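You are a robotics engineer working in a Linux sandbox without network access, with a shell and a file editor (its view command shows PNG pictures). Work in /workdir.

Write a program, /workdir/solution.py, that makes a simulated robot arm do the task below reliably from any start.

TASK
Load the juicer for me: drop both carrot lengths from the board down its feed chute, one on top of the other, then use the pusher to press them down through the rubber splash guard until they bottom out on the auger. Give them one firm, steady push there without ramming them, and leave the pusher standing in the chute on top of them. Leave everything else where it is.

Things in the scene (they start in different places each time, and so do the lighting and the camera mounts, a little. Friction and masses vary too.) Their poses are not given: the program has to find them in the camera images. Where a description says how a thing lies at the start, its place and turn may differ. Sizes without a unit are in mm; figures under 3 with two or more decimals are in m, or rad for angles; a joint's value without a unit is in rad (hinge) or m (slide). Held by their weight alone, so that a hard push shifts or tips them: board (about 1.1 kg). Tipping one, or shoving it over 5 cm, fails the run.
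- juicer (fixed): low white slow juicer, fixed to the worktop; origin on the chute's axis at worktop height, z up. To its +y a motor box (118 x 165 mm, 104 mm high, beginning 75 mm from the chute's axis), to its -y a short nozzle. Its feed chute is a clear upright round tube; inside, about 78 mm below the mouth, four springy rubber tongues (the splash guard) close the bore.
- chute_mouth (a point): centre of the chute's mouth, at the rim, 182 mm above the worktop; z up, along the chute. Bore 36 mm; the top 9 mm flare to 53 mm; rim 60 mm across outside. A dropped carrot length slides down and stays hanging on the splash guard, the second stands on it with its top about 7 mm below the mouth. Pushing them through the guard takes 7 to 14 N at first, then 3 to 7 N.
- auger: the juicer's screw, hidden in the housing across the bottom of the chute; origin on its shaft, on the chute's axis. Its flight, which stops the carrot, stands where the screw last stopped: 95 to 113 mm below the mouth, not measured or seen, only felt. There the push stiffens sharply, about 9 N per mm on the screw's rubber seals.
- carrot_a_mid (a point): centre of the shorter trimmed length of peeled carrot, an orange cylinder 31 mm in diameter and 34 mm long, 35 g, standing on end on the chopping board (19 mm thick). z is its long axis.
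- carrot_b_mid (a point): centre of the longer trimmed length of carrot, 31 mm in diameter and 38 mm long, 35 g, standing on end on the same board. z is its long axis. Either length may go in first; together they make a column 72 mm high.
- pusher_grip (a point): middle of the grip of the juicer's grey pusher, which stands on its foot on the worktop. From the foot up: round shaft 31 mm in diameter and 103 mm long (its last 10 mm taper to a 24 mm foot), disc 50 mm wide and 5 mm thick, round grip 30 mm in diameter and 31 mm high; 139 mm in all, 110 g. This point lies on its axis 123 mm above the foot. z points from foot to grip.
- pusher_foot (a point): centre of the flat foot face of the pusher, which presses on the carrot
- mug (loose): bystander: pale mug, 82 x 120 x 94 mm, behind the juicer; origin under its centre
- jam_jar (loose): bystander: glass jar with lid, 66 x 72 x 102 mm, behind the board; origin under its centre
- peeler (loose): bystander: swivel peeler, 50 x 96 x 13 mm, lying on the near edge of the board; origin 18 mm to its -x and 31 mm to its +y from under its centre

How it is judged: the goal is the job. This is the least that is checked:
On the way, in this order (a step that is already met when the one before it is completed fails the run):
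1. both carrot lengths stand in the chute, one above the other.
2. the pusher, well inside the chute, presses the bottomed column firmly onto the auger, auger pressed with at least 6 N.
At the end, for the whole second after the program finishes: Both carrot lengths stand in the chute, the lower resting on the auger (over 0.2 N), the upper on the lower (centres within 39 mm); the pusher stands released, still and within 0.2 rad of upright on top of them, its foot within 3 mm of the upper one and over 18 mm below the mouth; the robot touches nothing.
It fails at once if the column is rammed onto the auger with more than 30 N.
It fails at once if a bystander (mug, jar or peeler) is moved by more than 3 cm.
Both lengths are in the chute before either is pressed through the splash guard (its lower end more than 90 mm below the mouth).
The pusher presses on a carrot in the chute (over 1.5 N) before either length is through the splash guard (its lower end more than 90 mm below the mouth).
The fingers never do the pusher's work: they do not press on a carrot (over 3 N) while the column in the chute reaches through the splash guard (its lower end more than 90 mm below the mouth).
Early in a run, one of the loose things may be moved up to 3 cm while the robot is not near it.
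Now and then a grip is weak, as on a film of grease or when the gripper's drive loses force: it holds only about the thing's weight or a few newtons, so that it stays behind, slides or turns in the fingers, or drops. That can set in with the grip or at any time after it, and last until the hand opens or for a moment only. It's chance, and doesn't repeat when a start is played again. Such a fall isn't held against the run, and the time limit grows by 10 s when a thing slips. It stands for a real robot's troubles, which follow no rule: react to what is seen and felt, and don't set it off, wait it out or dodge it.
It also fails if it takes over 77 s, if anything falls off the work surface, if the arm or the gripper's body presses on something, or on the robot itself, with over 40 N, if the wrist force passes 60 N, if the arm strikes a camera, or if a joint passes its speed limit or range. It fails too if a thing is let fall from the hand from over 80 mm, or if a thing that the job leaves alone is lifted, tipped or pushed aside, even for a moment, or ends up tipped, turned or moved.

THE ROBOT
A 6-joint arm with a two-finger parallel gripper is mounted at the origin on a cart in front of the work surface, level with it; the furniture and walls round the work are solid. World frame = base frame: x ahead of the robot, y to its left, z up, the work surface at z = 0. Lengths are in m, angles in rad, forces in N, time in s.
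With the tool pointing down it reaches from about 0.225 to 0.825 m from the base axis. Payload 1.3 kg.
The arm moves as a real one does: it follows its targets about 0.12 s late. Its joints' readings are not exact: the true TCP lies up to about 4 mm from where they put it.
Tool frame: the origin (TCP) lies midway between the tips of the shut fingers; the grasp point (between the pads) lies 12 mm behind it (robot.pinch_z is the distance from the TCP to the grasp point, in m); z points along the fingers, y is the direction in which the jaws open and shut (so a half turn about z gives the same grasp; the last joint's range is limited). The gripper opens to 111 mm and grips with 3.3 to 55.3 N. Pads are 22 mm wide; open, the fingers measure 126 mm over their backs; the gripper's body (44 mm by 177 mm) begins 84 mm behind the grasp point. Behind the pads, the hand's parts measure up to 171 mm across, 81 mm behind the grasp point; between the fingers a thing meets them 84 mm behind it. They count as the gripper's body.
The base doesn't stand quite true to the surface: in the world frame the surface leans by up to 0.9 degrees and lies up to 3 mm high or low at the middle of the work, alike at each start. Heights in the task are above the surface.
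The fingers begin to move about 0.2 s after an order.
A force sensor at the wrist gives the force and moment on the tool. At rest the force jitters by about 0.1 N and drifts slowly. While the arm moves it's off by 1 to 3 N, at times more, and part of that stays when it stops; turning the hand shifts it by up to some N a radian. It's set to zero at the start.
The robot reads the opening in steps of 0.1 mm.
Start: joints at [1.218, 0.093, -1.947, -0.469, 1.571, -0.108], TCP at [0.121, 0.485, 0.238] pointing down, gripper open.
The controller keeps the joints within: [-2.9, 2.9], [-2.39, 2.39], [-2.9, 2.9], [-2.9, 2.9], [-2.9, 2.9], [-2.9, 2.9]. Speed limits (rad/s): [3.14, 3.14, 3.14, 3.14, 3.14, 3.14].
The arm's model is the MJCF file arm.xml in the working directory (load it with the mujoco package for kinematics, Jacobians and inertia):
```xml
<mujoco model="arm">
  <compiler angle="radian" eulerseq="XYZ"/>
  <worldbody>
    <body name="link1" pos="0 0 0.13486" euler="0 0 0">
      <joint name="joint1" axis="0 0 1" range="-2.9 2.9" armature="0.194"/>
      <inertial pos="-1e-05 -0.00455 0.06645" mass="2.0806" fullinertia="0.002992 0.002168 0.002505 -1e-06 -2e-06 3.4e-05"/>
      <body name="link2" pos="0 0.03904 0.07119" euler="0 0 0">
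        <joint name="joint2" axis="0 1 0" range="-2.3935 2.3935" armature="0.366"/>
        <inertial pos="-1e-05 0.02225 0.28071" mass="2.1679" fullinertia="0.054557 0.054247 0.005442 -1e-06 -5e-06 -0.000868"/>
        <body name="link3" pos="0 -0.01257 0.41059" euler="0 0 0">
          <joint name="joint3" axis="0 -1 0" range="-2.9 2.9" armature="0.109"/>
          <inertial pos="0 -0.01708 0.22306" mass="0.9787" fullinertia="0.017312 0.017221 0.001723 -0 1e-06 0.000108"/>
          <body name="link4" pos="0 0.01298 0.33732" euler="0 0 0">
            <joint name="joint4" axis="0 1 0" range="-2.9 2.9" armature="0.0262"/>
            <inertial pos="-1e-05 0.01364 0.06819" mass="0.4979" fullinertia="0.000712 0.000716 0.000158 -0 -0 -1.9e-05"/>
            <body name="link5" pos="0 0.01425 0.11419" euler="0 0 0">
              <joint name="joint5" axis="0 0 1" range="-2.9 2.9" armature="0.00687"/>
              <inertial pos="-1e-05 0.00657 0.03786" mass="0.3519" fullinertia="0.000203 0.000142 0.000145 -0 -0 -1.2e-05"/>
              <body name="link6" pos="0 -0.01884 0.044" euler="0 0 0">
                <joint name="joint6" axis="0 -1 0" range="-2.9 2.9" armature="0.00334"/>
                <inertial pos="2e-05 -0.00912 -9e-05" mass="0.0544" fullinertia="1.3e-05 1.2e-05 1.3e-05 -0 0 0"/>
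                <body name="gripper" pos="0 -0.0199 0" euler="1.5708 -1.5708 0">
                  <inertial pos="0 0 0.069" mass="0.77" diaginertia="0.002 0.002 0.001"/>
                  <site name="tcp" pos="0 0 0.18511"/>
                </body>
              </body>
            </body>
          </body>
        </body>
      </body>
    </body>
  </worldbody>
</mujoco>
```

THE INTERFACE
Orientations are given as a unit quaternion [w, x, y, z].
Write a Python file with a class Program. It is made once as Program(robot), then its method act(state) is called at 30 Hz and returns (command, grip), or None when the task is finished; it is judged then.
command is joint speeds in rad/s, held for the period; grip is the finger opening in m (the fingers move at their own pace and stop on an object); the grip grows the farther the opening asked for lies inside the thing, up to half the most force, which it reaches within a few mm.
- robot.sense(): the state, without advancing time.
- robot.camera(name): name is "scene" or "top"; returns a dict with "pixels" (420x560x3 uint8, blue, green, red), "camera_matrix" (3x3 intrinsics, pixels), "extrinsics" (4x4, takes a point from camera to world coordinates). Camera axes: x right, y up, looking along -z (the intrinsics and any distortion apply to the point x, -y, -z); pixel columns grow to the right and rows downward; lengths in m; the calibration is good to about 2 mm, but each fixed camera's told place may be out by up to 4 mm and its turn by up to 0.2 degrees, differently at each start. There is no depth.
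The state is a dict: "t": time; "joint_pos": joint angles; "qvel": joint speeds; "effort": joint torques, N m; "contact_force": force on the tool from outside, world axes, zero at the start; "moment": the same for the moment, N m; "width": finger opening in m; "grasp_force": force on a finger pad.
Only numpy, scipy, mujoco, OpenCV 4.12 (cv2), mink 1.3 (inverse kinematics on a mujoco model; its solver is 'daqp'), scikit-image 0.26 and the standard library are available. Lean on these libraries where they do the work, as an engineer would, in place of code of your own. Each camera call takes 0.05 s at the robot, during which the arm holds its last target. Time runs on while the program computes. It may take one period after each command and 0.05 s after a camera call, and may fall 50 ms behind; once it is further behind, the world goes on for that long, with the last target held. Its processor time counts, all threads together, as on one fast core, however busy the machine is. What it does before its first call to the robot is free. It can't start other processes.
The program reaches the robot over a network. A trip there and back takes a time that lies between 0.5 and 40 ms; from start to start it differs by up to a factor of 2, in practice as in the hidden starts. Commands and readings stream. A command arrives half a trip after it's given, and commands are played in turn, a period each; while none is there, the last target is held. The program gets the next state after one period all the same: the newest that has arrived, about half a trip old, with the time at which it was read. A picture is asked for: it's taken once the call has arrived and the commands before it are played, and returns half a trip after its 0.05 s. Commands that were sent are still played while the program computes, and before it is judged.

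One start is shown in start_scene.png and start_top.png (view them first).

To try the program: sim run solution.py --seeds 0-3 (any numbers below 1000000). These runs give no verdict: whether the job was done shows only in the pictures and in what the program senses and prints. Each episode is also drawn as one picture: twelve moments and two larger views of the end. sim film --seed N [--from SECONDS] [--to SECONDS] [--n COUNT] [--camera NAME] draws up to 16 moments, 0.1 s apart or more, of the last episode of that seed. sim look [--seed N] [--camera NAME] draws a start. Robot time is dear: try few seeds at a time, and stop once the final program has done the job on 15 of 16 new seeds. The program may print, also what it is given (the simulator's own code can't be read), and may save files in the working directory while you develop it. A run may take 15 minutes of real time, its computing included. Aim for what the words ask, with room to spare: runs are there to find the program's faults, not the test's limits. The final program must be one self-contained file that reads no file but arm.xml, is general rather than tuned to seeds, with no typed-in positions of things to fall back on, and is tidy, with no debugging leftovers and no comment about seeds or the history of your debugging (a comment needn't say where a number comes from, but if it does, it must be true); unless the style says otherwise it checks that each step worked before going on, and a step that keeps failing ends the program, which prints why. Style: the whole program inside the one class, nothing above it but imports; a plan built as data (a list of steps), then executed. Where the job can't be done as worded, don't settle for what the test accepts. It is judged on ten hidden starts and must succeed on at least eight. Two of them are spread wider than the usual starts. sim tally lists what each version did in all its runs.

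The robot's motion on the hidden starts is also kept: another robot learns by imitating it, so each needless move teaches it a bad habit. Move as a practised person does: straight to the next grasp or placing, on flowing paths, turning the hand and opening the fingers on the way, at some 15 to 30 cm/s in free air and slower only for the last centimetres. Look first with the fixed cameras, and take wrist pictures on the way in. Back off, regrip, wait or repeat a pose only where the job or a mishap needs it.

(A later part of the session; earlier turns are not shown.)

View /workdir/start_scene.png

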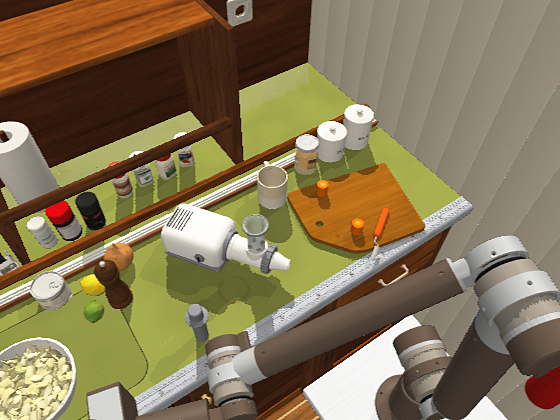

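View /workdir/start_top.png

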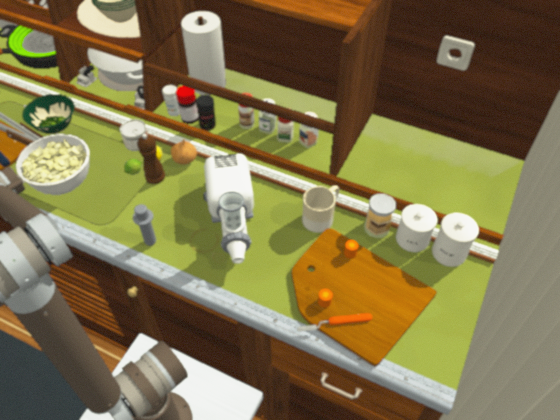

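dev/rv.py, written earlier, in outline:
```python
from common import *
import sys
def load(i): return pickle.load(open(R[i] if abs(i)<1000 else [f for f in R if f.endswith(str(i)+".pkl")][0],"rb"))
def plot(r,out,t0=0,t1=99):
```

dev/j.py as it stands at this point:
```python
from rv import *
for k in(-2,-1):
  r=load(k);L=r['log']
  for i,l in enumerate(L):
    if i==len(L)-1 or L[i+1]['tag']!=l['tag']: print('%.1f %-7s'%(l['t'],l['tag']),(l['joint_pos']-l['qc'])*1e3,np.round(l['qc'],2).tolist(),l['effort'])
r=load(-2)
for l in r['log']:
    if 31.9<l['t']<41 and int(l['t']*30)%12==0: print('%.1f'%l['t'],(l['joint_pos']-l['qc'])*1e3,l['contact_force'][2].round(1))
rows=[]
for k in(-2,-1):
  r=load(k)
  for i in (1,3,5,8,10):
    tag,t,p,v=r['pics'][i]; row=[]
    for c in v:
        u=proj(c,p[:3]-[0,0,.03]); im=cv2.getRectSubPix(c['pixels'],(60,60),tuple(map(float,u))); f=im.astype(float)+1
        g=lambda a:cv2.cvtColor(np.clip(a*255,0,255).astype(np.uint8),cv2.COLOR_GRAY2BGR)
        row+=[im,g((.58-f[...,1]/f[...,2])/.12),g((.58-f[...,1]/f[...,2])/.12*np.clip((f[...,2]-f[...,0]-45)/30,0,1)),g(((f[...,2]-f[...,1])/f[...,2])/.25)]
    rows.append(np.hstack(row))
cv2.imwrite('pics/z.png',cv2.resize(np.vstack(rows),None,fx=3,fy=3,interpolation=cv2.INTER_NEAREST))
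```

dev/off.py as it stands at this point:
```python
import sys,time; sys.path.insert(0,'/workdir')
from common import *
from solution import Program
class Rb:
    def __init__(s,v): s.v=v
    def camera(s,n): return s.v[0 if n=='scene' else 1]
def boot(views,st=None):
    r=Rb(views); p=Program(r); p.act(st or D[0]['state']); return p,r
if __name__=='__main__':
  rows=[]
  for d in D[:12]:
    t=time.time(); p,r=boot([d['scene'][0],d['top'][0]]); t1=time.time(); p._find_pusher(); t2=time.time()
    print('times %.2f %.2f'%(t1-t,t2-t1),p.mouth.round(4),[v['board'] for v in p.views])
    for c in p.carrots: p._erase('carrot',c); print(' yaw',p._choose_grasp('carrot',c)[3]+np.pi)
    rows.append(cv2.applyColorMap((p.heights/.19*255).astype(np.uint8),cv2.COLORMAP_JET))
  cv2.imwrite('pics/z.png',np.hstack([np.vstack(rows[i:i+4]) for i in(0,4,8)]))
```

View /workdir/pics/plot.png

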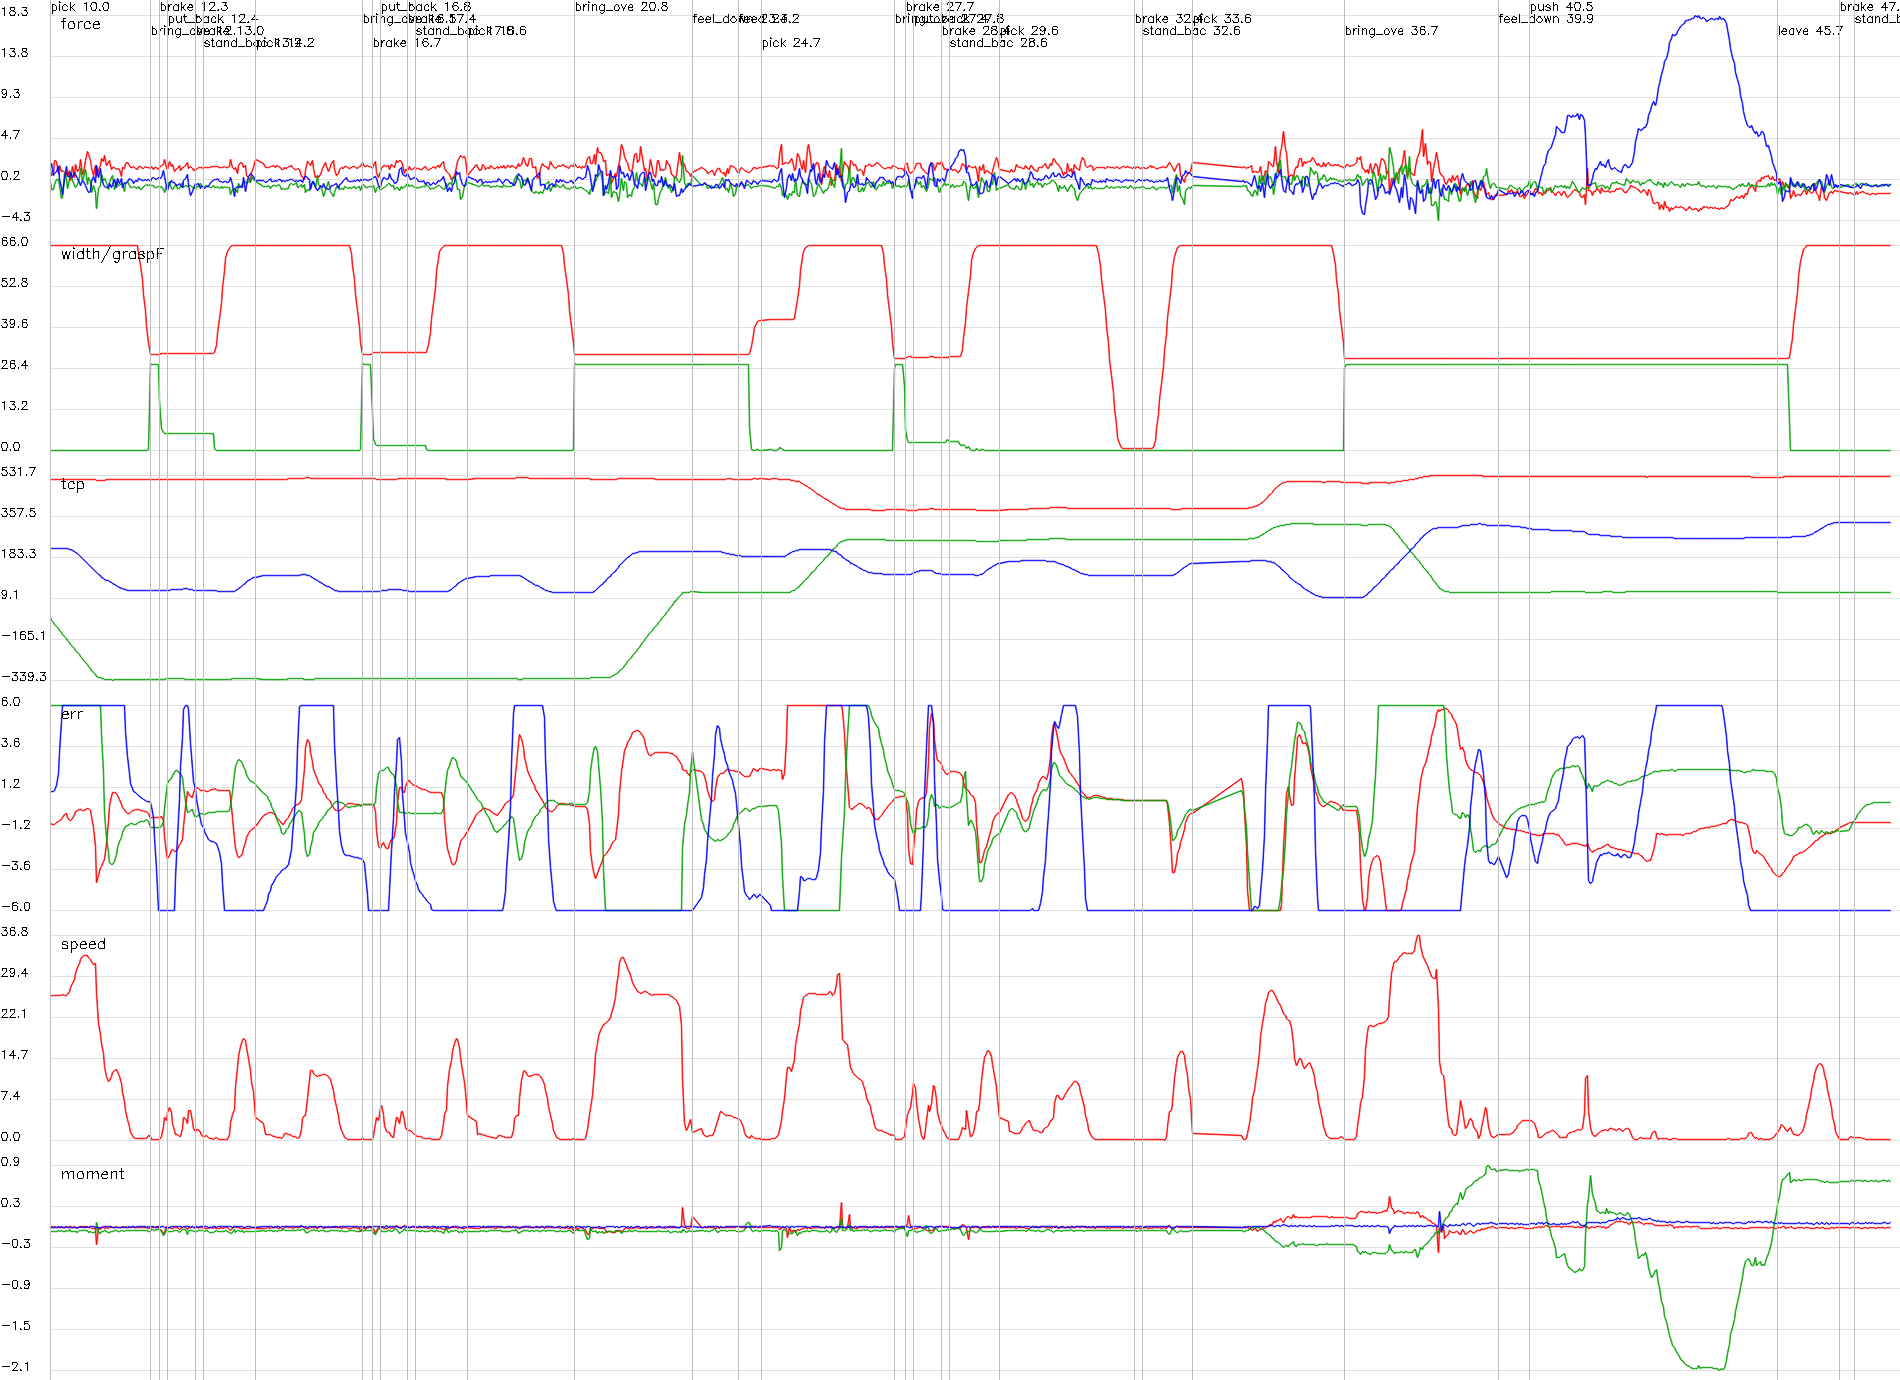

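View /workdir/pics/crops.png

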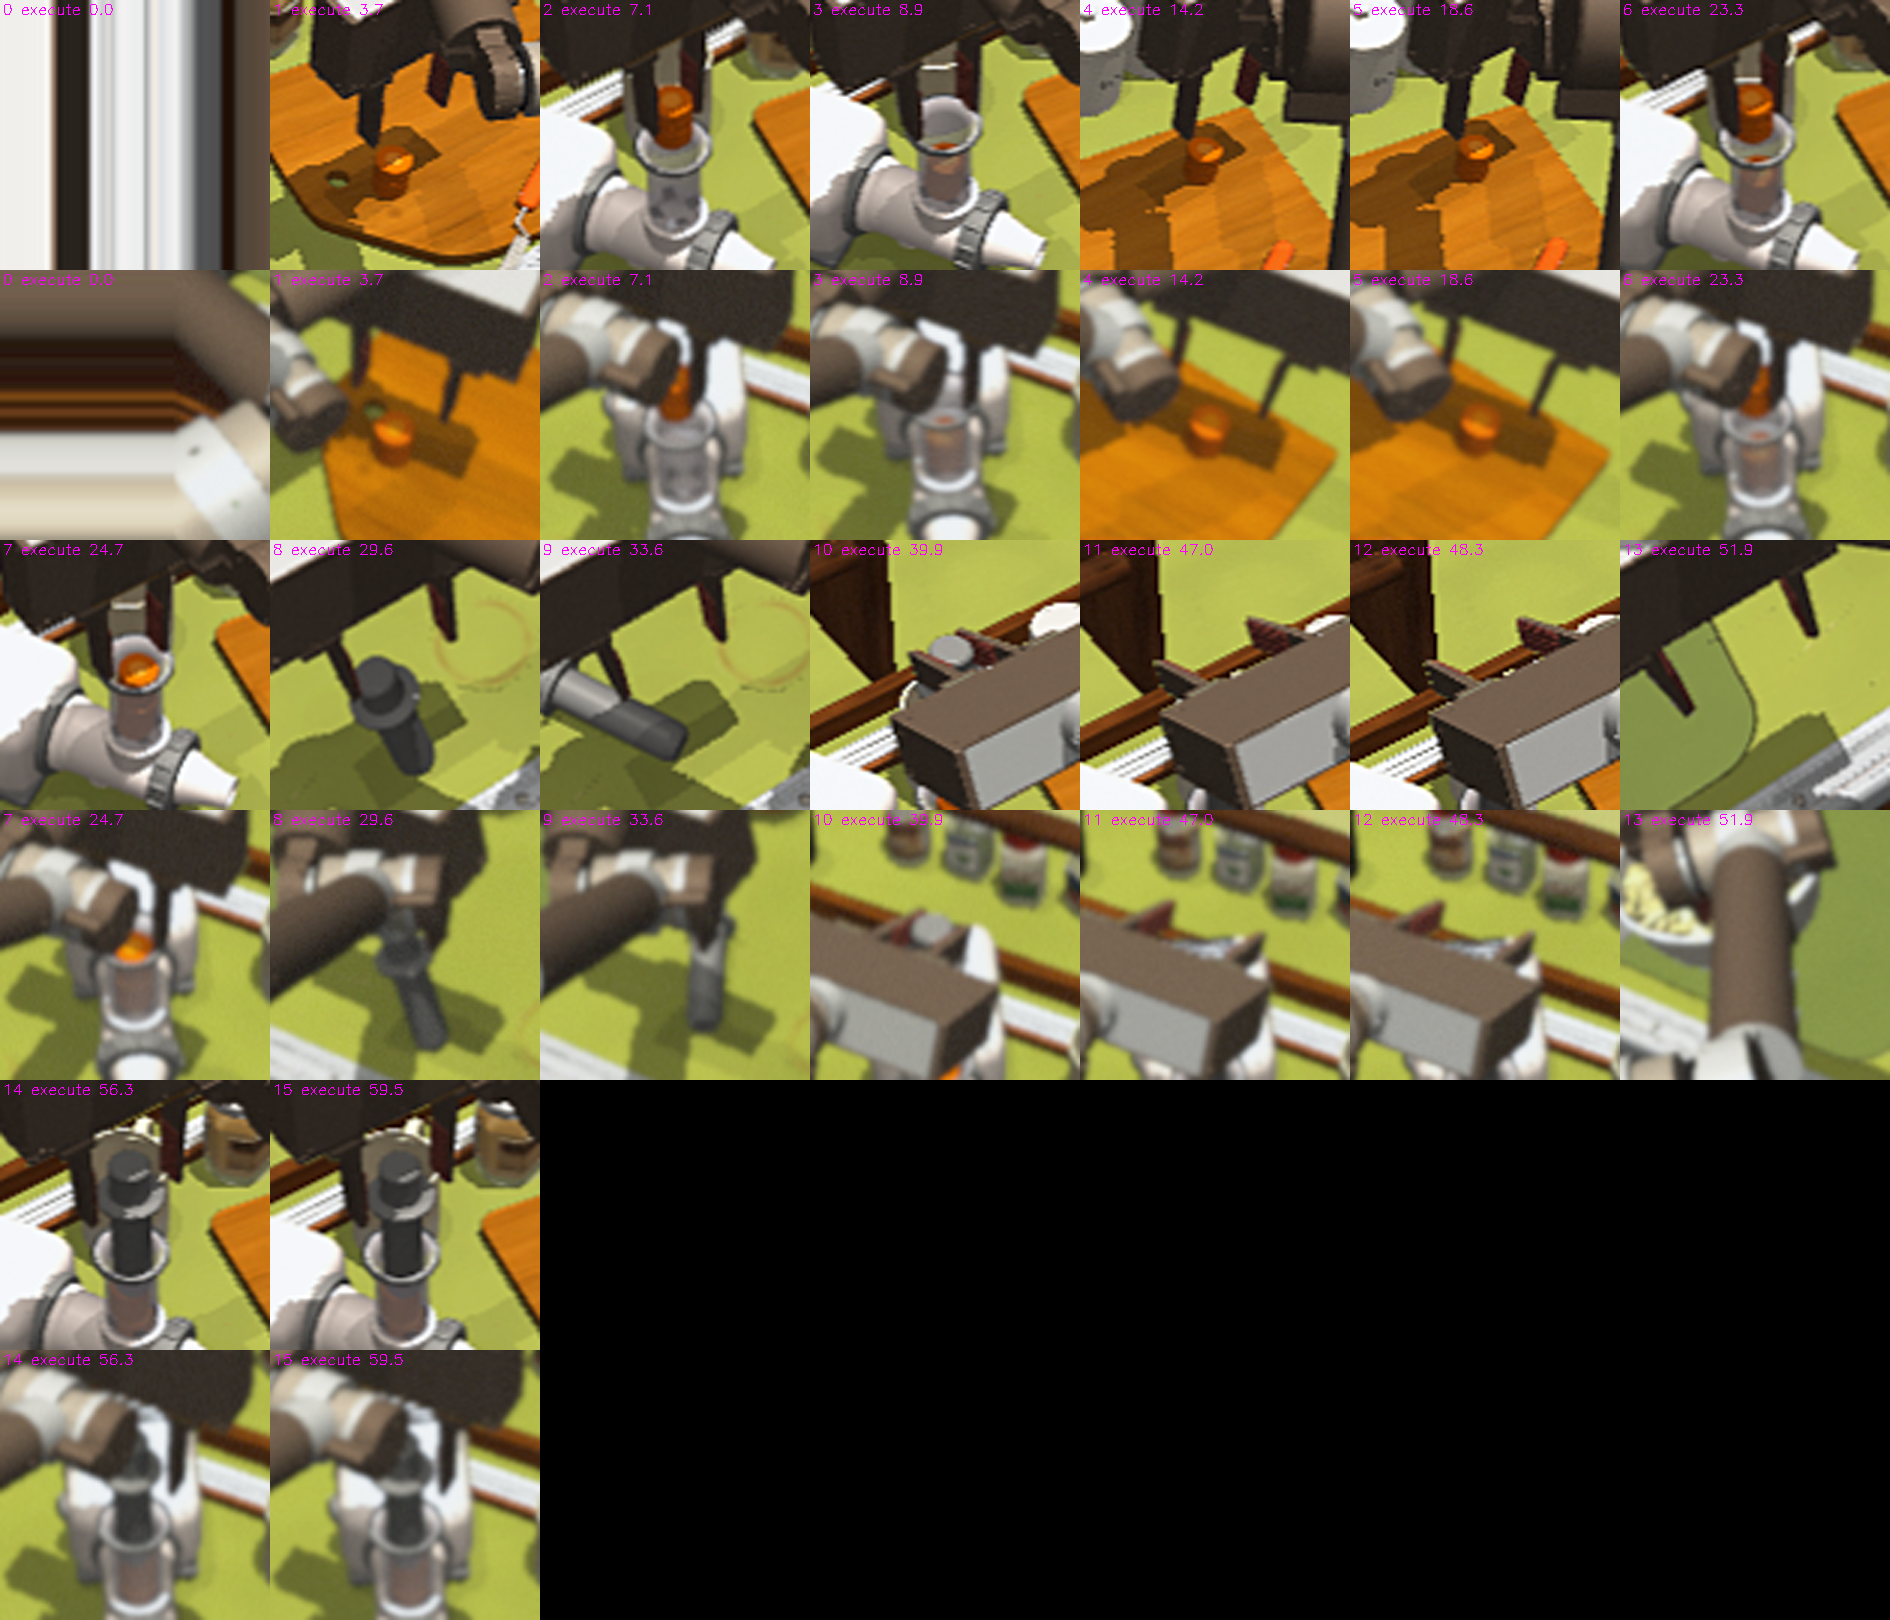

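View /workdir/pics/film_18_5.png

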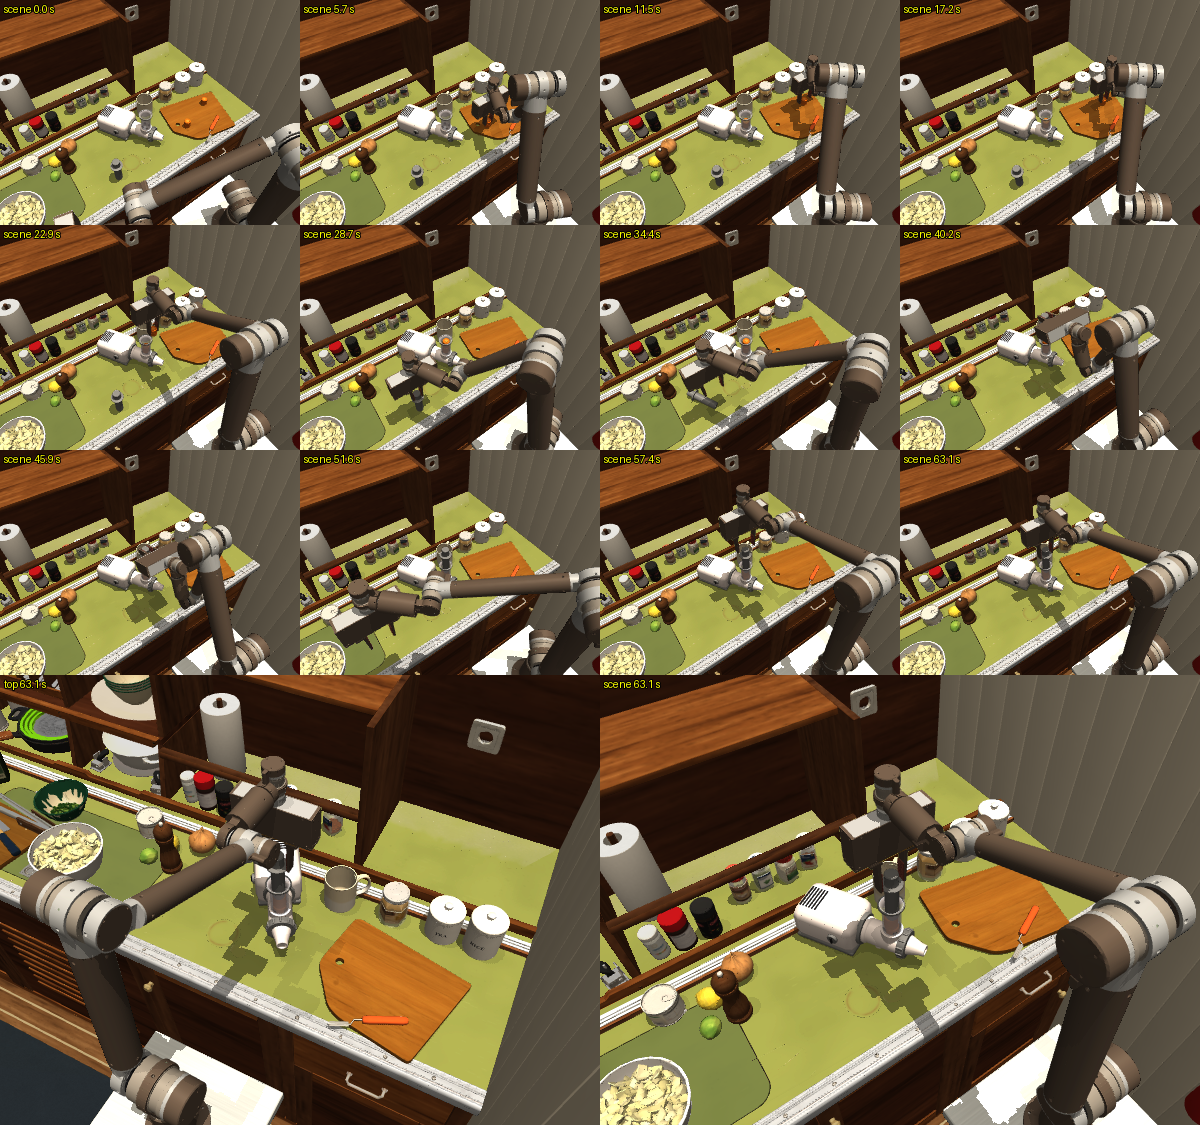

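```bash
cd /workdir; cat > dev/j.py <<'E'
from rv import *
L=load(464313605)['log']
for i,l in enumerate(L):
    if 12.0<l['t']<13.5 : print('%.2f %-9s'%(l['t'],l['tag']),(l['joint_pos']-l['qc'])*1e3,'v',(l['qc']-L[i-1]['qc'])*30*100,'meas',l['qvel']*100)
for k in (464313605,806812077,751355293,815922244):
  L=load(k)['log'];print(k)
  for i,l in enumerate(L[:-1]):
    if l['grasp_force']<1 and L[i+1]['grasp_force']>5 or i==len(L)-2: print('%.2f %-9s'%(l['t'],l['tag']),(l['joint_pos']-l['qc'])*1e3,(l['tcp']-l['pose'][:3])*1e3)
  t=np.array([l['t'] for l in L]); print([(round(a,1),round(b,2),L[i]['tag']) for i,(a,b) in enumerate(zip(t,np.diff(t))) if b>.06])
E
python dev/j.py | sed 's/np.float64//g'; python dev/rv.py 751355293
```

View /workdir/pics/plot.png

```text
12.01 pick      [-1.  -0.5  0.1 -0.2 -0.4  0.5] v [ 0. -0. -0. -0.  0.  0.] meas [ 0.1  0.1 -0.2 -0.1  0.1  0.1]
12.04 pick      [-1.  -0.4  0.1 -0.4 -1.   0.4] v [-0.  0.  0.  0.  0. -0.] meas [ 0.1  0.2  0.3 -0.3 -7.3  0.2]
12.07 bring_ove [-1.1 -0.4  0.1 -0.4 -2.9  0.5] v [-0.  -0.2  0.   0.3  0.  -0. ] meas [-0.5 -0.1 -0.4 -0.4  1.1 -1. ]
12.11 bring_ove [-1.1  0.2 -0.  -0.9 -2.6  0.5] v [-0.  -1.5  0.3  1.8  0.  -0. ] meas [ 0.1  0.  -0.1 -0.2 -0.   0.3]
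12.14 bring_ove [-1.   1.4 -0.3 -2.5 -2.9  0.5] v [-0.  -3.9  0.8  4.7  0.  -0. ] meas [ 0.3 -0.   0.3  0.5 -0.9 -0.4]
12.18 bring_ove [-1.   3.8 -0.8 -5.4 -3.1  0.5] v [-0.  -7.1  1.5  8.6  0.  -0. ] meas [-0.  -0.   0.   0.1  0.3  0. ]
12.21 bring_ove [-1.1  7.4 -1.6 -9.9 -2.8  0.4] v [ -0.  -10.9   2.4  13.4   0.   -0. ] meas [-0.3  0.1 -0.2 -0.1  0.9 -0.1]
12.24 bring_ove [ -1.1  12.5  -2.8 -16.1  -2.7   0.4] v [ -0.  -15.2   3.5  18.7   0.   -0. ] meas [-0.   0.   0.1  0.  -0.2  0. ]
12.28 brake     [ -1.1  24.3  -5.7 -30.9  -2.7   0.5] v [ -0.  -35.3   8.8  44.2   0.   -0. ] meas [ 0.1 -0.1  0.1  0.1  0.3  0.1]
12.31 brake     [ -1.1  28.2  -6.8 -35.7  -2.4   0.5] v [  0.  -11.7   3.2  14.8  -0.    0. ] meas [-0.1 -0.1  0.6  2.4  0.2 -0.3]
12.34 brake     [ -1.1  30.5  -7.1 -36.5  -2.    0.4] v [ 0.  -7.7  2.2  9.9 -0.   0. ] meas [-0.2 -1.4  0.4 10.7  1.  -0.6]
12.38 brake     [ -1.2  30.6  -7.9 -32.8  -1.7   0.4] v [ 0.  -3.9  1.1  5.  -0.   0. ] meas [-0.  -5.8 -2.9 19.3  0.7  0.4]
12.41 brake     [ -1.1  28.2  -8.5 -26.   -1.2   0.5] v [ 0.  0.  0.  0. -0.  0.] meas [ 0.5 -8.1 -0.5 17.   2.3 -0.3]
12.44 put_back  [ -0.8  25.   -8.3 -21.1  -1.    0.4] v [ 0.   0.2 -0.1 -0.2 -0.   0. ] meas [  1.1 -10.8   0.8  11.4  -0.1  -0. ]
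12.47 put_back  [ -0.5  20.8  -7.9 -17.4  -0.8   0.5] v [ 0.   1.2 -0.3 -1.5 -0.   0. ] meas [  1.  -11.9   1.1   7.9   0.8   0.3]
12.51 put_back  [ -0.1  16.2  -7.3 -13.8  -0.7   0.5] v [ 0.   3.  -0.8 -3.8 -0.   0. ] meas [ 1.  -9.3  0.4  5.9  0.2 -0.2]
12.54 put_back  [ 0.1 11.8 -6.9 -9.6 -0.6  0.5] v [ 0.   5.2 -1.5 -6.7 -0.   0. ] meas [ 0.5 -6.4 -0.7  5.8  0.  -0. ]
12.57 put_back  [ 0.3  7.6 -6.4 -4.6 -0.6  0.5] v [ 0.   7.8 -2.1 -9.9 -0.   0. ] meas [ 0.3 -3.5 -0.5  4.   0.2  0.1]
12.61 put_back  [ 0.4  3.2 -5.5  0.6 -0.5  0.5] v [  0.   10.4  -2.7 -13.1  -0.    0. ] meas [ 0.3 -1.8 -0.1  0.4  0.  -0.1]
12.64 put_back  [ 0.5 -1.2 -4.3  5.7 -0.5  0.5] v [  0.   12.1  -3.1 -15.2  -0.    0. ] meas [ 0.3 -0.4  1.6  0.8  0.1 -0.1]
12.68 put_back  [ 0.5 -5.1 -2.7 10.7 -0.4  0.5] v [  0.   12.4  -3.1 -15.5  -0.    0. ] meas [0.2 0.5 1.7 0.7 0.6 0.1]
12.71 put_back  [ 0.5 -8.9 -1.6 15.5 -0.4  0.5] v [ -0.   11.3  -2.7 -14.    0.   -0. ] meas [ 0.  -0.3 -0.2 -0.2 -0.5 -0. ]
12.74 put_back  [  0.6 -11.8  -1.2  17.1  -0.4   0.5] v [ -0.    9.   -2.1 -11.1   0.   -0. ] meas [ 0.1  0.8  0.  -8.8  0.3 -0. ]
12.78 put_back  [  0.6 -13.8  -0.7  15.6  -0.4   0.5] v [-0.   6.4 -1.4 -7.9  0.  -0. ] meas [  0.    0.2   0.4 -14.4  -0.4   0. ]
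12.81 put_back  [  0.6 -14.5   0.1  11.5  -0.5   0.5] v [-0.   3.9 -0.9 -4.8  0.  -0. ] meas [  0.2   4.3   2.7 -18.7   0.6   0. ]
12.84 put_back  [  0.6 -13.1   0.6   6.6  -0.3   0.5] v [-0.   1.9 -0.4 -2.3  0.  -0. ] meas [  0.    7.3  -1.  -12.9  -0.3  -0.1]
12.88 put_back  [  0.6 -10.3   0.1   3.8  -0.5   0.5] v [-0.   0.5 -0.1 -0.6  0.  -0. ] meas [-0.1 10.5 -1.6 -6.7 -0.2  0.1]
12.91 put_back  [ 0.6 -6.7 -0.2  1.6 -0.4  0.5] v [-0.  0. -0. -0.  0. -0.] meas [ 0.  10.4 -0.7 -6.4  0.2  0. ]
12.94 put_back  [ 0.6 -3.7 -0.3 -0.6 -0.4  0.5] v [-0.  0. -0. -0.  0. -0.] meas [ 0.1  7.2  0.1 -7.1 -0.1 -0.1]
12.97 put_back  [ 0.6 -1.7 -0.1 -3.2 -0.4  0.3] v [-0. -0. -0. -0.  0. -0.] meas [ 0.   5.1  1.  -7.7 -0.   0.7]
13.01 brake     [ 0.6 -0.3  0.1 -5.3 -0.4  0.2] v [ 0.  0. -0. -0.  0.  0.] meas [-0.   3.5 -0.  -4.5  0.  -1. ]
13.04 brake     [ 0.6  0.9  0.1 -6.3 -0.3  0.2] v [ 0. -0. -0.  0.  0.  0.] meas [-0.   3.5 -0.2 -1.9  1.2  0.4]
13.07 brake     [ 0.6  2.  -0.  -6.7 -0.2  0.2] v [-0.  0.  0.  0.  0. -0.] meas [ 0.2  3.  -0.4 -0.7 -0.3  0.4]
13.11 brake     [ 0.6  2.9 -0.1 -6.9 -0.1  0.2] v [0. 0. 0. 0. 0. 0.] meas [-0.   2.4  0.1 -1.   0.3 -0.4]
13.14 brake     [ 0.6  3.5 -0.  -7.3 -0.2  0.2] v [ 0. -0. -0.  0.  0.  0.] meas [-0.1  1.7  0.2 -1.2  0.   0.1]
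13.18 stand_bac [ 0.6  4.   0.  -7.7 -0.2  0.2] v [0. 0. 0. 0. 0. 0.] meas [-0.1  1.3  0.1 -0.9 -0.4  0.1]
13.21 stand_bac [ 0.6  4.4  0.1 -7.9 -0.2  0.2] v [ 0.  0.  0. -0.  0.  0.] meas [ 0.   1.2 -0.1 -0.4  0.3 -0.1]
13.24 stand_bac [ 0.6  4.8  0.  -7.9 -0.2  0.2] v [-0. -0. -0. -0.  0. -0.] meas [ 0.1  1.1 -0.  -0.   0.  -0.1]
13.28 stand_bac [ 0.6  5.1  0.  -7.9 -0.1  0.2] v [0. 0. 0. 0. 0. 0.] meas [ 0.1  1.  -0.  -0.3  0.1  0.1]
13.31 stand_bac [ 0.6  5.4  0.1 -8.1  0.1  0.2] v [ 0. -0. -0.  0.  0.  0.] meas [-0.1  0.5  0.3 -0.6  1.3 -0.3]
13.34 stand_bac [ 0.6  5.5  0.1 -8.3  0.3  0.2] v [-0.  0. -0. -0.  0. -0.] meas [ 0.1  0.3 -0.1 -0.3 -0.2 -0. ]
13.38 stand_bac [ 0.6  5.6  0.2 -8.5  0.3  0.2] v [ 0. -0.  0.  0.  0.  0.] meas [ 0.   0.4  0.2 -0.1  0.2  0.2]
13.41 stand_bac [ 0.6  5.7  0.2 -8.6  0.4  0.2] v [0. 0. 0. 0. 0. 0.] meas [-0.1  0.1 -0.1  0.6  0.9  0. ]
13.44 stand_bac [ 0.6  5.8  0.1 -8.5  0.3  0.2] v [-0. -0. -0.  0.  0. -0.] meas [-0.1  0.5  0.1  0.5 -0.4 -0.2]
13.47 stand_bac [ 0.6  6.   0.1 -8.6  0.3  0.2] v [-0.  -0.2  0.   0.3  0.  -0. ] meas [-0.   0.4 -0.1  0.5 -0.5 -0.1]
464313605
5.25 pick      [ 0.1 -0.4 -0.1 -0.3 -0.3  0.2] [ 0.1 -0.1  0.2]
12.04 pick      [-1.  -0.4  0.1 -0.4 -1.   0.4] [-0.3 -0.8  0.3]
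16.43 pick      [ 0.5  6.2 -1.6 -8.6 -0.9  0.4] [ 0.1  0.  -3. ]
20.81 pick      [  0.5  12.7  -3.2 -16.7  -0.4   0.4] [ 0.1  0.2 -6.3]
27.41 pick      [  2.   12.4  -2.8 -16.2   0.6   0.3] [ 0.4  1.4 -4.1]
36.71 pick      [  0.2  22.5  -8.5 -31.8   0.3   0.2] [ -0.2   0.2 -13.8]
55.06 pick      [ -2.   22.4  -8.  -31.8   3.5   0.4] [  5.3  -0.5 -10.1]
58.31 pick      [  0.6  22.2  -8.2 -31.7   0.2   0.4] [  5.2   0.1 -10. ]
61.52 pick      [  0.2  22.2  -8.2 -31.7   1.5   0.3] [  5.2   0.2 -10. ]
61.69 brake     [  0.3  22.3  -8.2 -32.    1.5   0.3] [  5.2   0.3 -10.1]
[((0.0), (0.3), 'survey'), ((3.7), (0.18), 'pick'), ((7.1), (0.17), 'feel_down'), ((8.9), (0.18), 'pick'), ((14.2), (0.18), 'pick'), ((18.6), (0.18), 'pick'), ((23.3), (0.18), 'feel_down'), ((24.7), (0.18), 'pick'), ((29.6), (0.18), 'pick'), ((33.6), (1.02), 'pick'), ((39.9), (0.18), 'feel_down'), ((47.0), (0.18), 'brake'), ((48.3), (1.31), 'seek'), ((51.9), (0.18), 'pick'), ((56.3), (0.18), 'pick'), ((59.5), (0.18), 'pick')]
806812077
5.48 pick      [ 0.4 -0.4 -0.  -0.4 -5.4  0.4] [-0.5 -0.9  0.3]
13.11 pick      [ 0.3 -0.5  0.1 -0.3 -3.3  0.1] [-0.3 -0.6  0.4]
25.35 pick      [ 2.2 -0.6  0.3 -0.1 -5.6  1.1] [ 0.2 -0.1  0.4]
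33.27 leave     [-1.9 -0.3 -2.1 -2.7 -0.8  0.3] [ 0.2 -1.  -0.5]
[((0.0), (0.28), 'survey'), ((4.0), (0.17), 'pick'), ((7.9), (0.17), 'feel_down'), ((9.6), (0.16), 'pick'), ((15.9), (0.16), 'feel_down'), ((17.7), (1.39), 'seek'), ((21.5), (0.16), 'pick'), ((27.2), (0.16), 'feel_down')]
751355293
5.42 pick      [ 0.4 -0.4 -0.1 -0.3 -0.4  0.4] [0.1 0.1 0.2]
11.72 pick      [-2.6 -0.5  0.2 -0.  -0.9  0.5] [-0.5 -1.4  0.3]
18.18 pick      [ 0.5 -0.5  0.2 -0.   0.1  0.9] [-0.   0.3  0.3]
26.89 leave     [-0.3 -0.2 -2.4 -3.   0.   0.3] [-0.  -0.1 -0.6]
[((0.0), (0.31), 'survey'), ((3.9), (0.18), 'pick'), ((7.3), (0.18), 'feel_down'), ((9.1), (0.18), 'pick'), ((13.6), (0.18), 'feel_down'), ((15.4), (0.18), 'pick'), ((20.3), (0.18), 'feel_down')]
815922244
5.56 pick      [ 0.6 -0.4 -0.1 -0.5 -1.3  0.3] [0.1 0.  0.3]
11.78 pick      [-1.5 -0.5  0.2 -0.1 -0.4  0.4] [-0.2 -0.9  0.4]
18.09 pick      [ 1.8 -0.7  0.3  0.   0.5  0.3] [-0.2  0.9  0.4]
22.50 pick      [  0.2   7.3  -4.1 -12.1  -0.2   0.4] [-0.   0.1 -3. ]
30.51 leave     [ -2.1   8.2  -6.2 -14.4  -0.8   0.6] [ 2.4 -1.5 -4.9]
[((0.0), (0.32), 'survey'), ((4.0), (0.17), 'pick'), ((7.4), (0.17), 'feel_down'), ((9.1), (0.17), 'pick'), ((13.7), (0.18), 'feel_down'), ((15.5), (0.18), 'pick'), ((20.3), (0.18), 'pick'), ((24.4), (0.18), 'feel_down')]
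```

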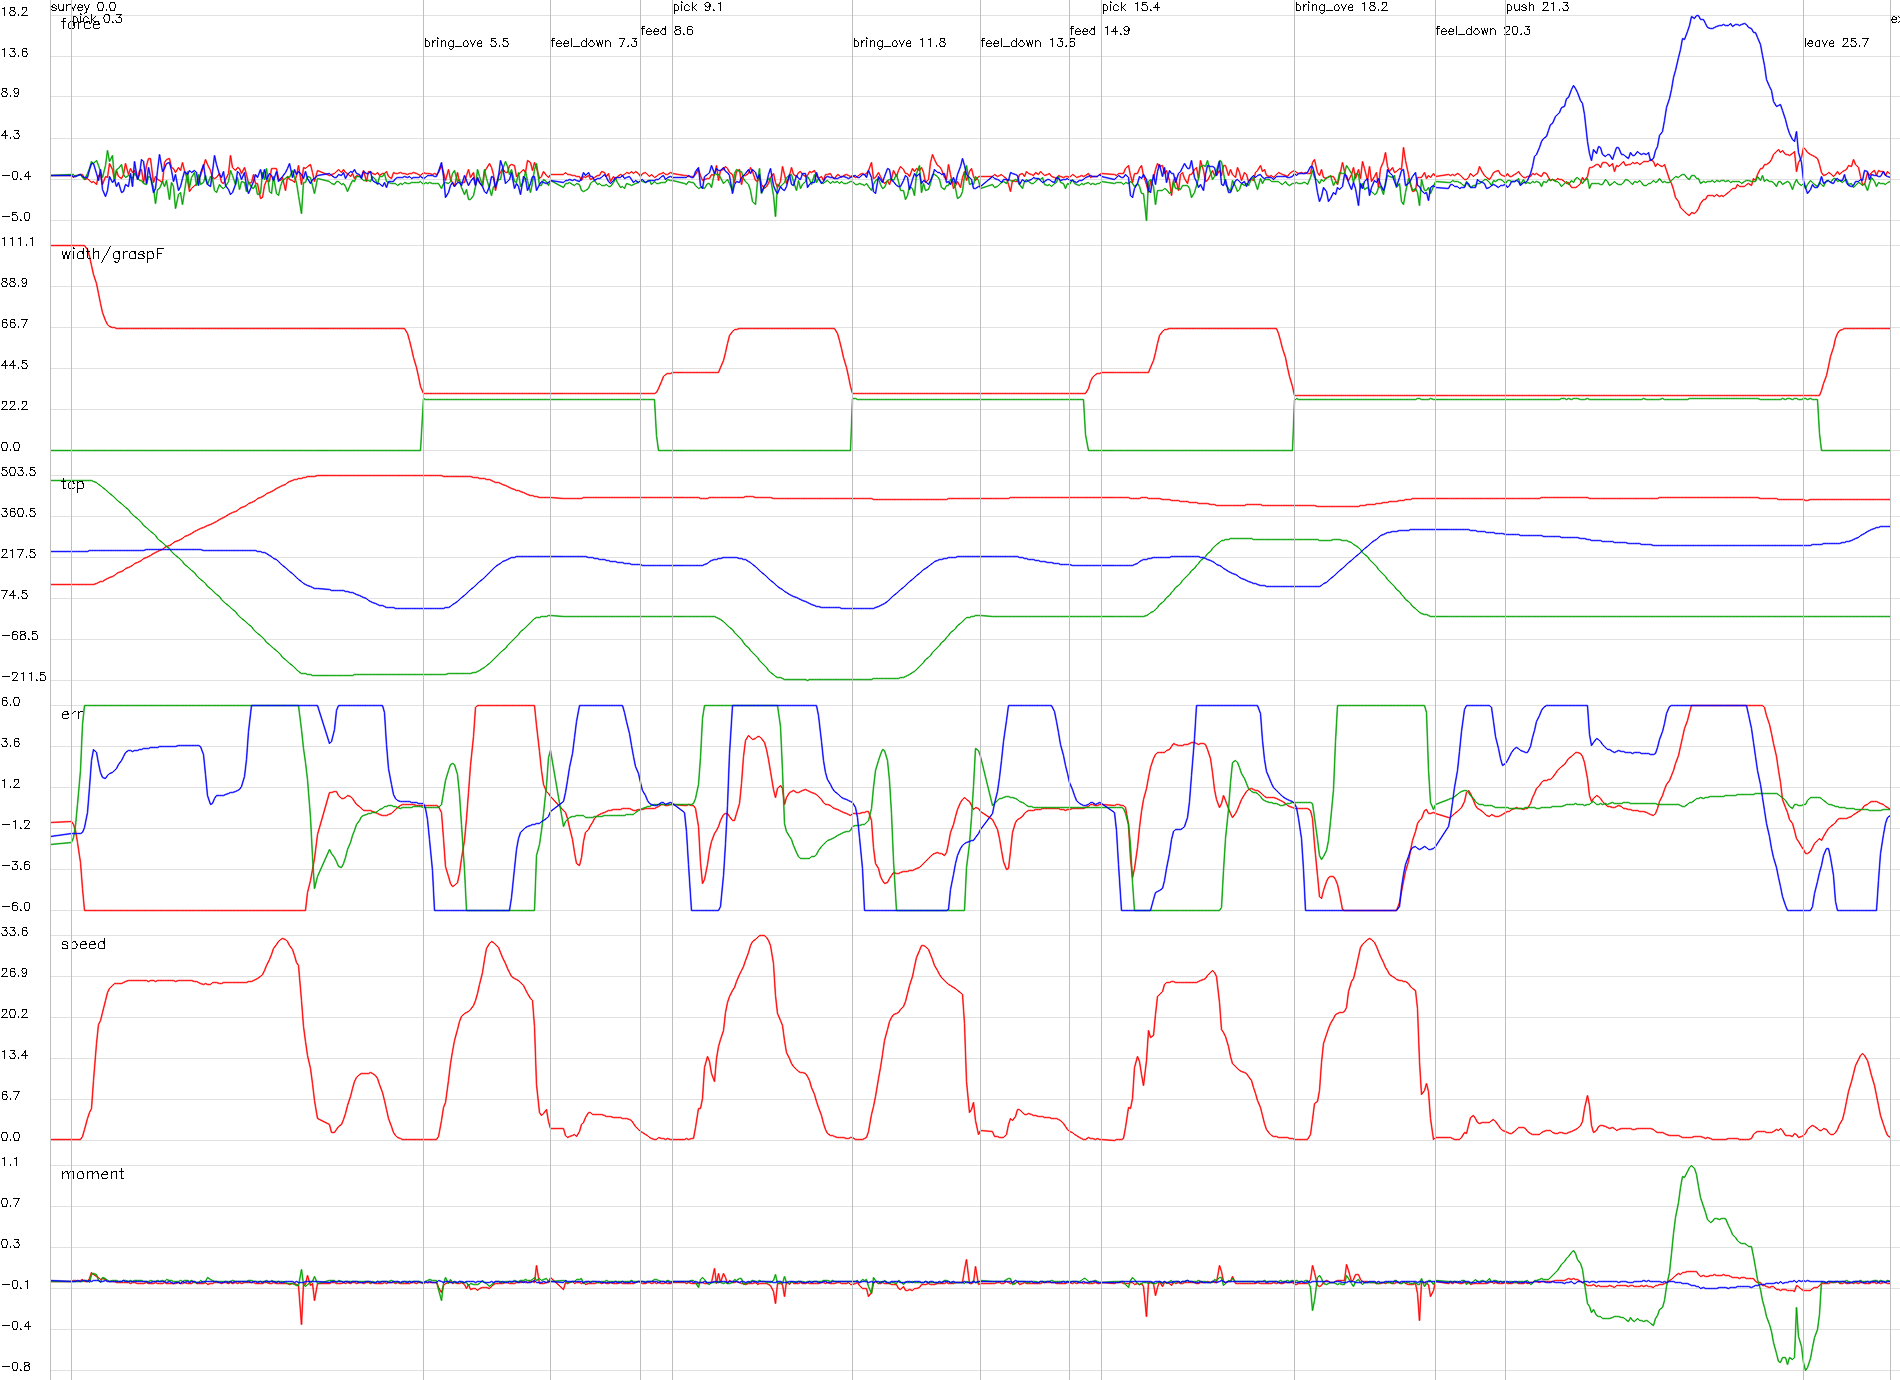

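```bash
cd /workdir; cat > dev/h.py <<'E'
from off import *
from rv import load
import io,contextlib
np.set_printoptions(precision=1,suppress=True,linewidth=200)
for k in (464313605,806812077,751355293,815922244):
    R=load(k)
    with contextlib.redirect_stdout(io.StringIO()): p,r=boot(R['pics'][0][3])
    print(k); p0=None
    for (tag,t,hand,v),e in list(zip(R['pics'],R['extra']))[:8]:
        r.v=v; p._look(); p.hand=hand
        if t<10:
            if p0 is None: p0=p._candidates('pusher',0,False,1)[0][0]
            q,s=p._fit('pusher',p0,np.eye(5)[:2]*.04); print('  t %.1f pusher'%t,(q-p0)[:2]*1e3,s*100)
        if e['held'] is not None and hand[2]<.25 and hand[2]>.2:
            p.held=e['held']; g=np.array([*p._held_foot(),hand[3],hand[4]+p.held[1]]); g[2]+=.018
            out=[]
            for sp in (np.diag([.012,.012,0,0,0])[:2],np.diag([.012,.012,.01,0,0])[:3],np.diag([.012,.012,.01,0,.8])[[0,1,2,4]]):
                q,s=p._fit('carrot',g,sp); out+=[(q-g)*[1e3,1e3,1e3,1,100],s*100]
            vs=p.views
            for w in vs:
                p.views=[w]; q,s=p._fit('carrot',g,np.diag([.012,.012,0,0,0])[:2]); out+=[(q-g)[:2]*1e3]
            print('   held',*out)
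    L=R['log']; print('  bottom tcp z',min(l['tcp'][2] for l in L if l['tag']=='push'))
E
python dev/h.py
```

```text
464313605
  t 0.0 pusher [0. 0.] [63.5 58.5]
  t 3.7 pusher [0.1 0.1] [61.8  8.1]
  t 7.1 pusher [-26.7  11.8] [63. 39.]
   held [ 0.4 -2.1  0.   0.   0. ] [73.4 43.4] [-3.4  0.2  5.   0.   0. ] [73.7 50. ] [-3.2  0.2  4.8  0.  -0.3] [73.8 50.1] [-0.1 -1.8] [0.9 2.5]
  t 8.9 pusher [-27.4  12.2] [62.8 33.6]
   held [-1.8 -0.5  0.   0.   0. ] [71.8 41.7] [-3.5 -0.1  2.9  0.   0. ] [73.7 46.7] [-3.8 -0.2  3.1  0.  -2.8] [74.5 46.4] [-1.4 -1.5] [-1.6  1.1]
  bottom tcp z 0.26368728237606354
806812077
  t 0.0 pusher [0. 0.] [62.8 60.8]
  t 4.0 pusher [15.  10.5] [66.9 28.5]
  t 7.9 pusher [14.4 10.6] [67.  24.8]
   held [-3.5  4.5  0.   0.   0. ] [77.5 29.1] [-5.   5.4  3.3  0.   0. ] [77.  32.4] [-4.7  4.8  2.2  0.   9.1] [80.7 32.6] [-3.   4.1] [-2.8  7.1]
  t 9.7 pusher [14.9 10.4] [67. 30.]
   held [-2.4  4.   0.   0.   0. ] [75.1 25.6] [-5.5  5.2  4.6  0.   0. ] [75.4 34. ] [-5.   5.4  4.7  0.   8.4] [76.  33.7] [-2.6  3.4] [-2.5  7.7]
  bottom tcp z 0.2650175891201414
751355293
  t 0.0 pusher [-0.1 -0.2] [63.3 69.1]
  t 3.9 pusher [19.5 -7.3] [59.   8.6]
  t 7.3 pusher [20.6 -8.1] [62.  35.3]
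   held [-0.6 -1.3  0.   0.   0. ] [65.2 67.8] [-3.5 -0.4  2.9  0.   0. ] [67.5 68.2] [-3.1 -0.4  2.8  0.   4.8] [67.8 69.6] [-2.  -1.6] [ 1.1 -0.3]
  t 9.1 pusher [21. -8.] [61.3 39.6]
   held [-1.5 -1.9  0.   0.   0. ] [65.2 62.2] [-4.2 -0.5  3.9  0.   0. ] [65.3 66.8] [-3.1 -0.4  0.8  0.  10.5] [67.1 68.9] [-2.2 -1.8] [-1.3  1.2]
  bottom tcp z 0.2566632339457995
815922244
  t 0.0 pusher [0. 0.] [65.8 61. ]
  t 4.0 pusher [17.4 -8.5] [65.9 21.8]
  t 7.4 pusher [19.6 -9.6] [64.9 45.2]
   held [-1.1  0.7  0.   0.   0. ] [60.6 52.4] [ 0.5 -0.3 -2.8  0.   0. ] [61.4 56.7] [ 0.9 -0.2 -2.6  0.  11.6] [63.1 59.8] [-1.7  1.3] [ 0.1 -1.3]
  t 9.1 pusher [17.4 -8.2] [65.7 41.4]
   held [-0.9 -2.8  0.   0.   0. ] [64.3 57.2] [-1.7 -1.8  1.7  0.   0. ] [63.4 58.3] [-0.4 -2.6 -0.3  0.   7.1] [65.  59.8] [-1.3 -2.6] [ 1.6 -1. ]
  bottom tcp z 0.2618239214320458
```

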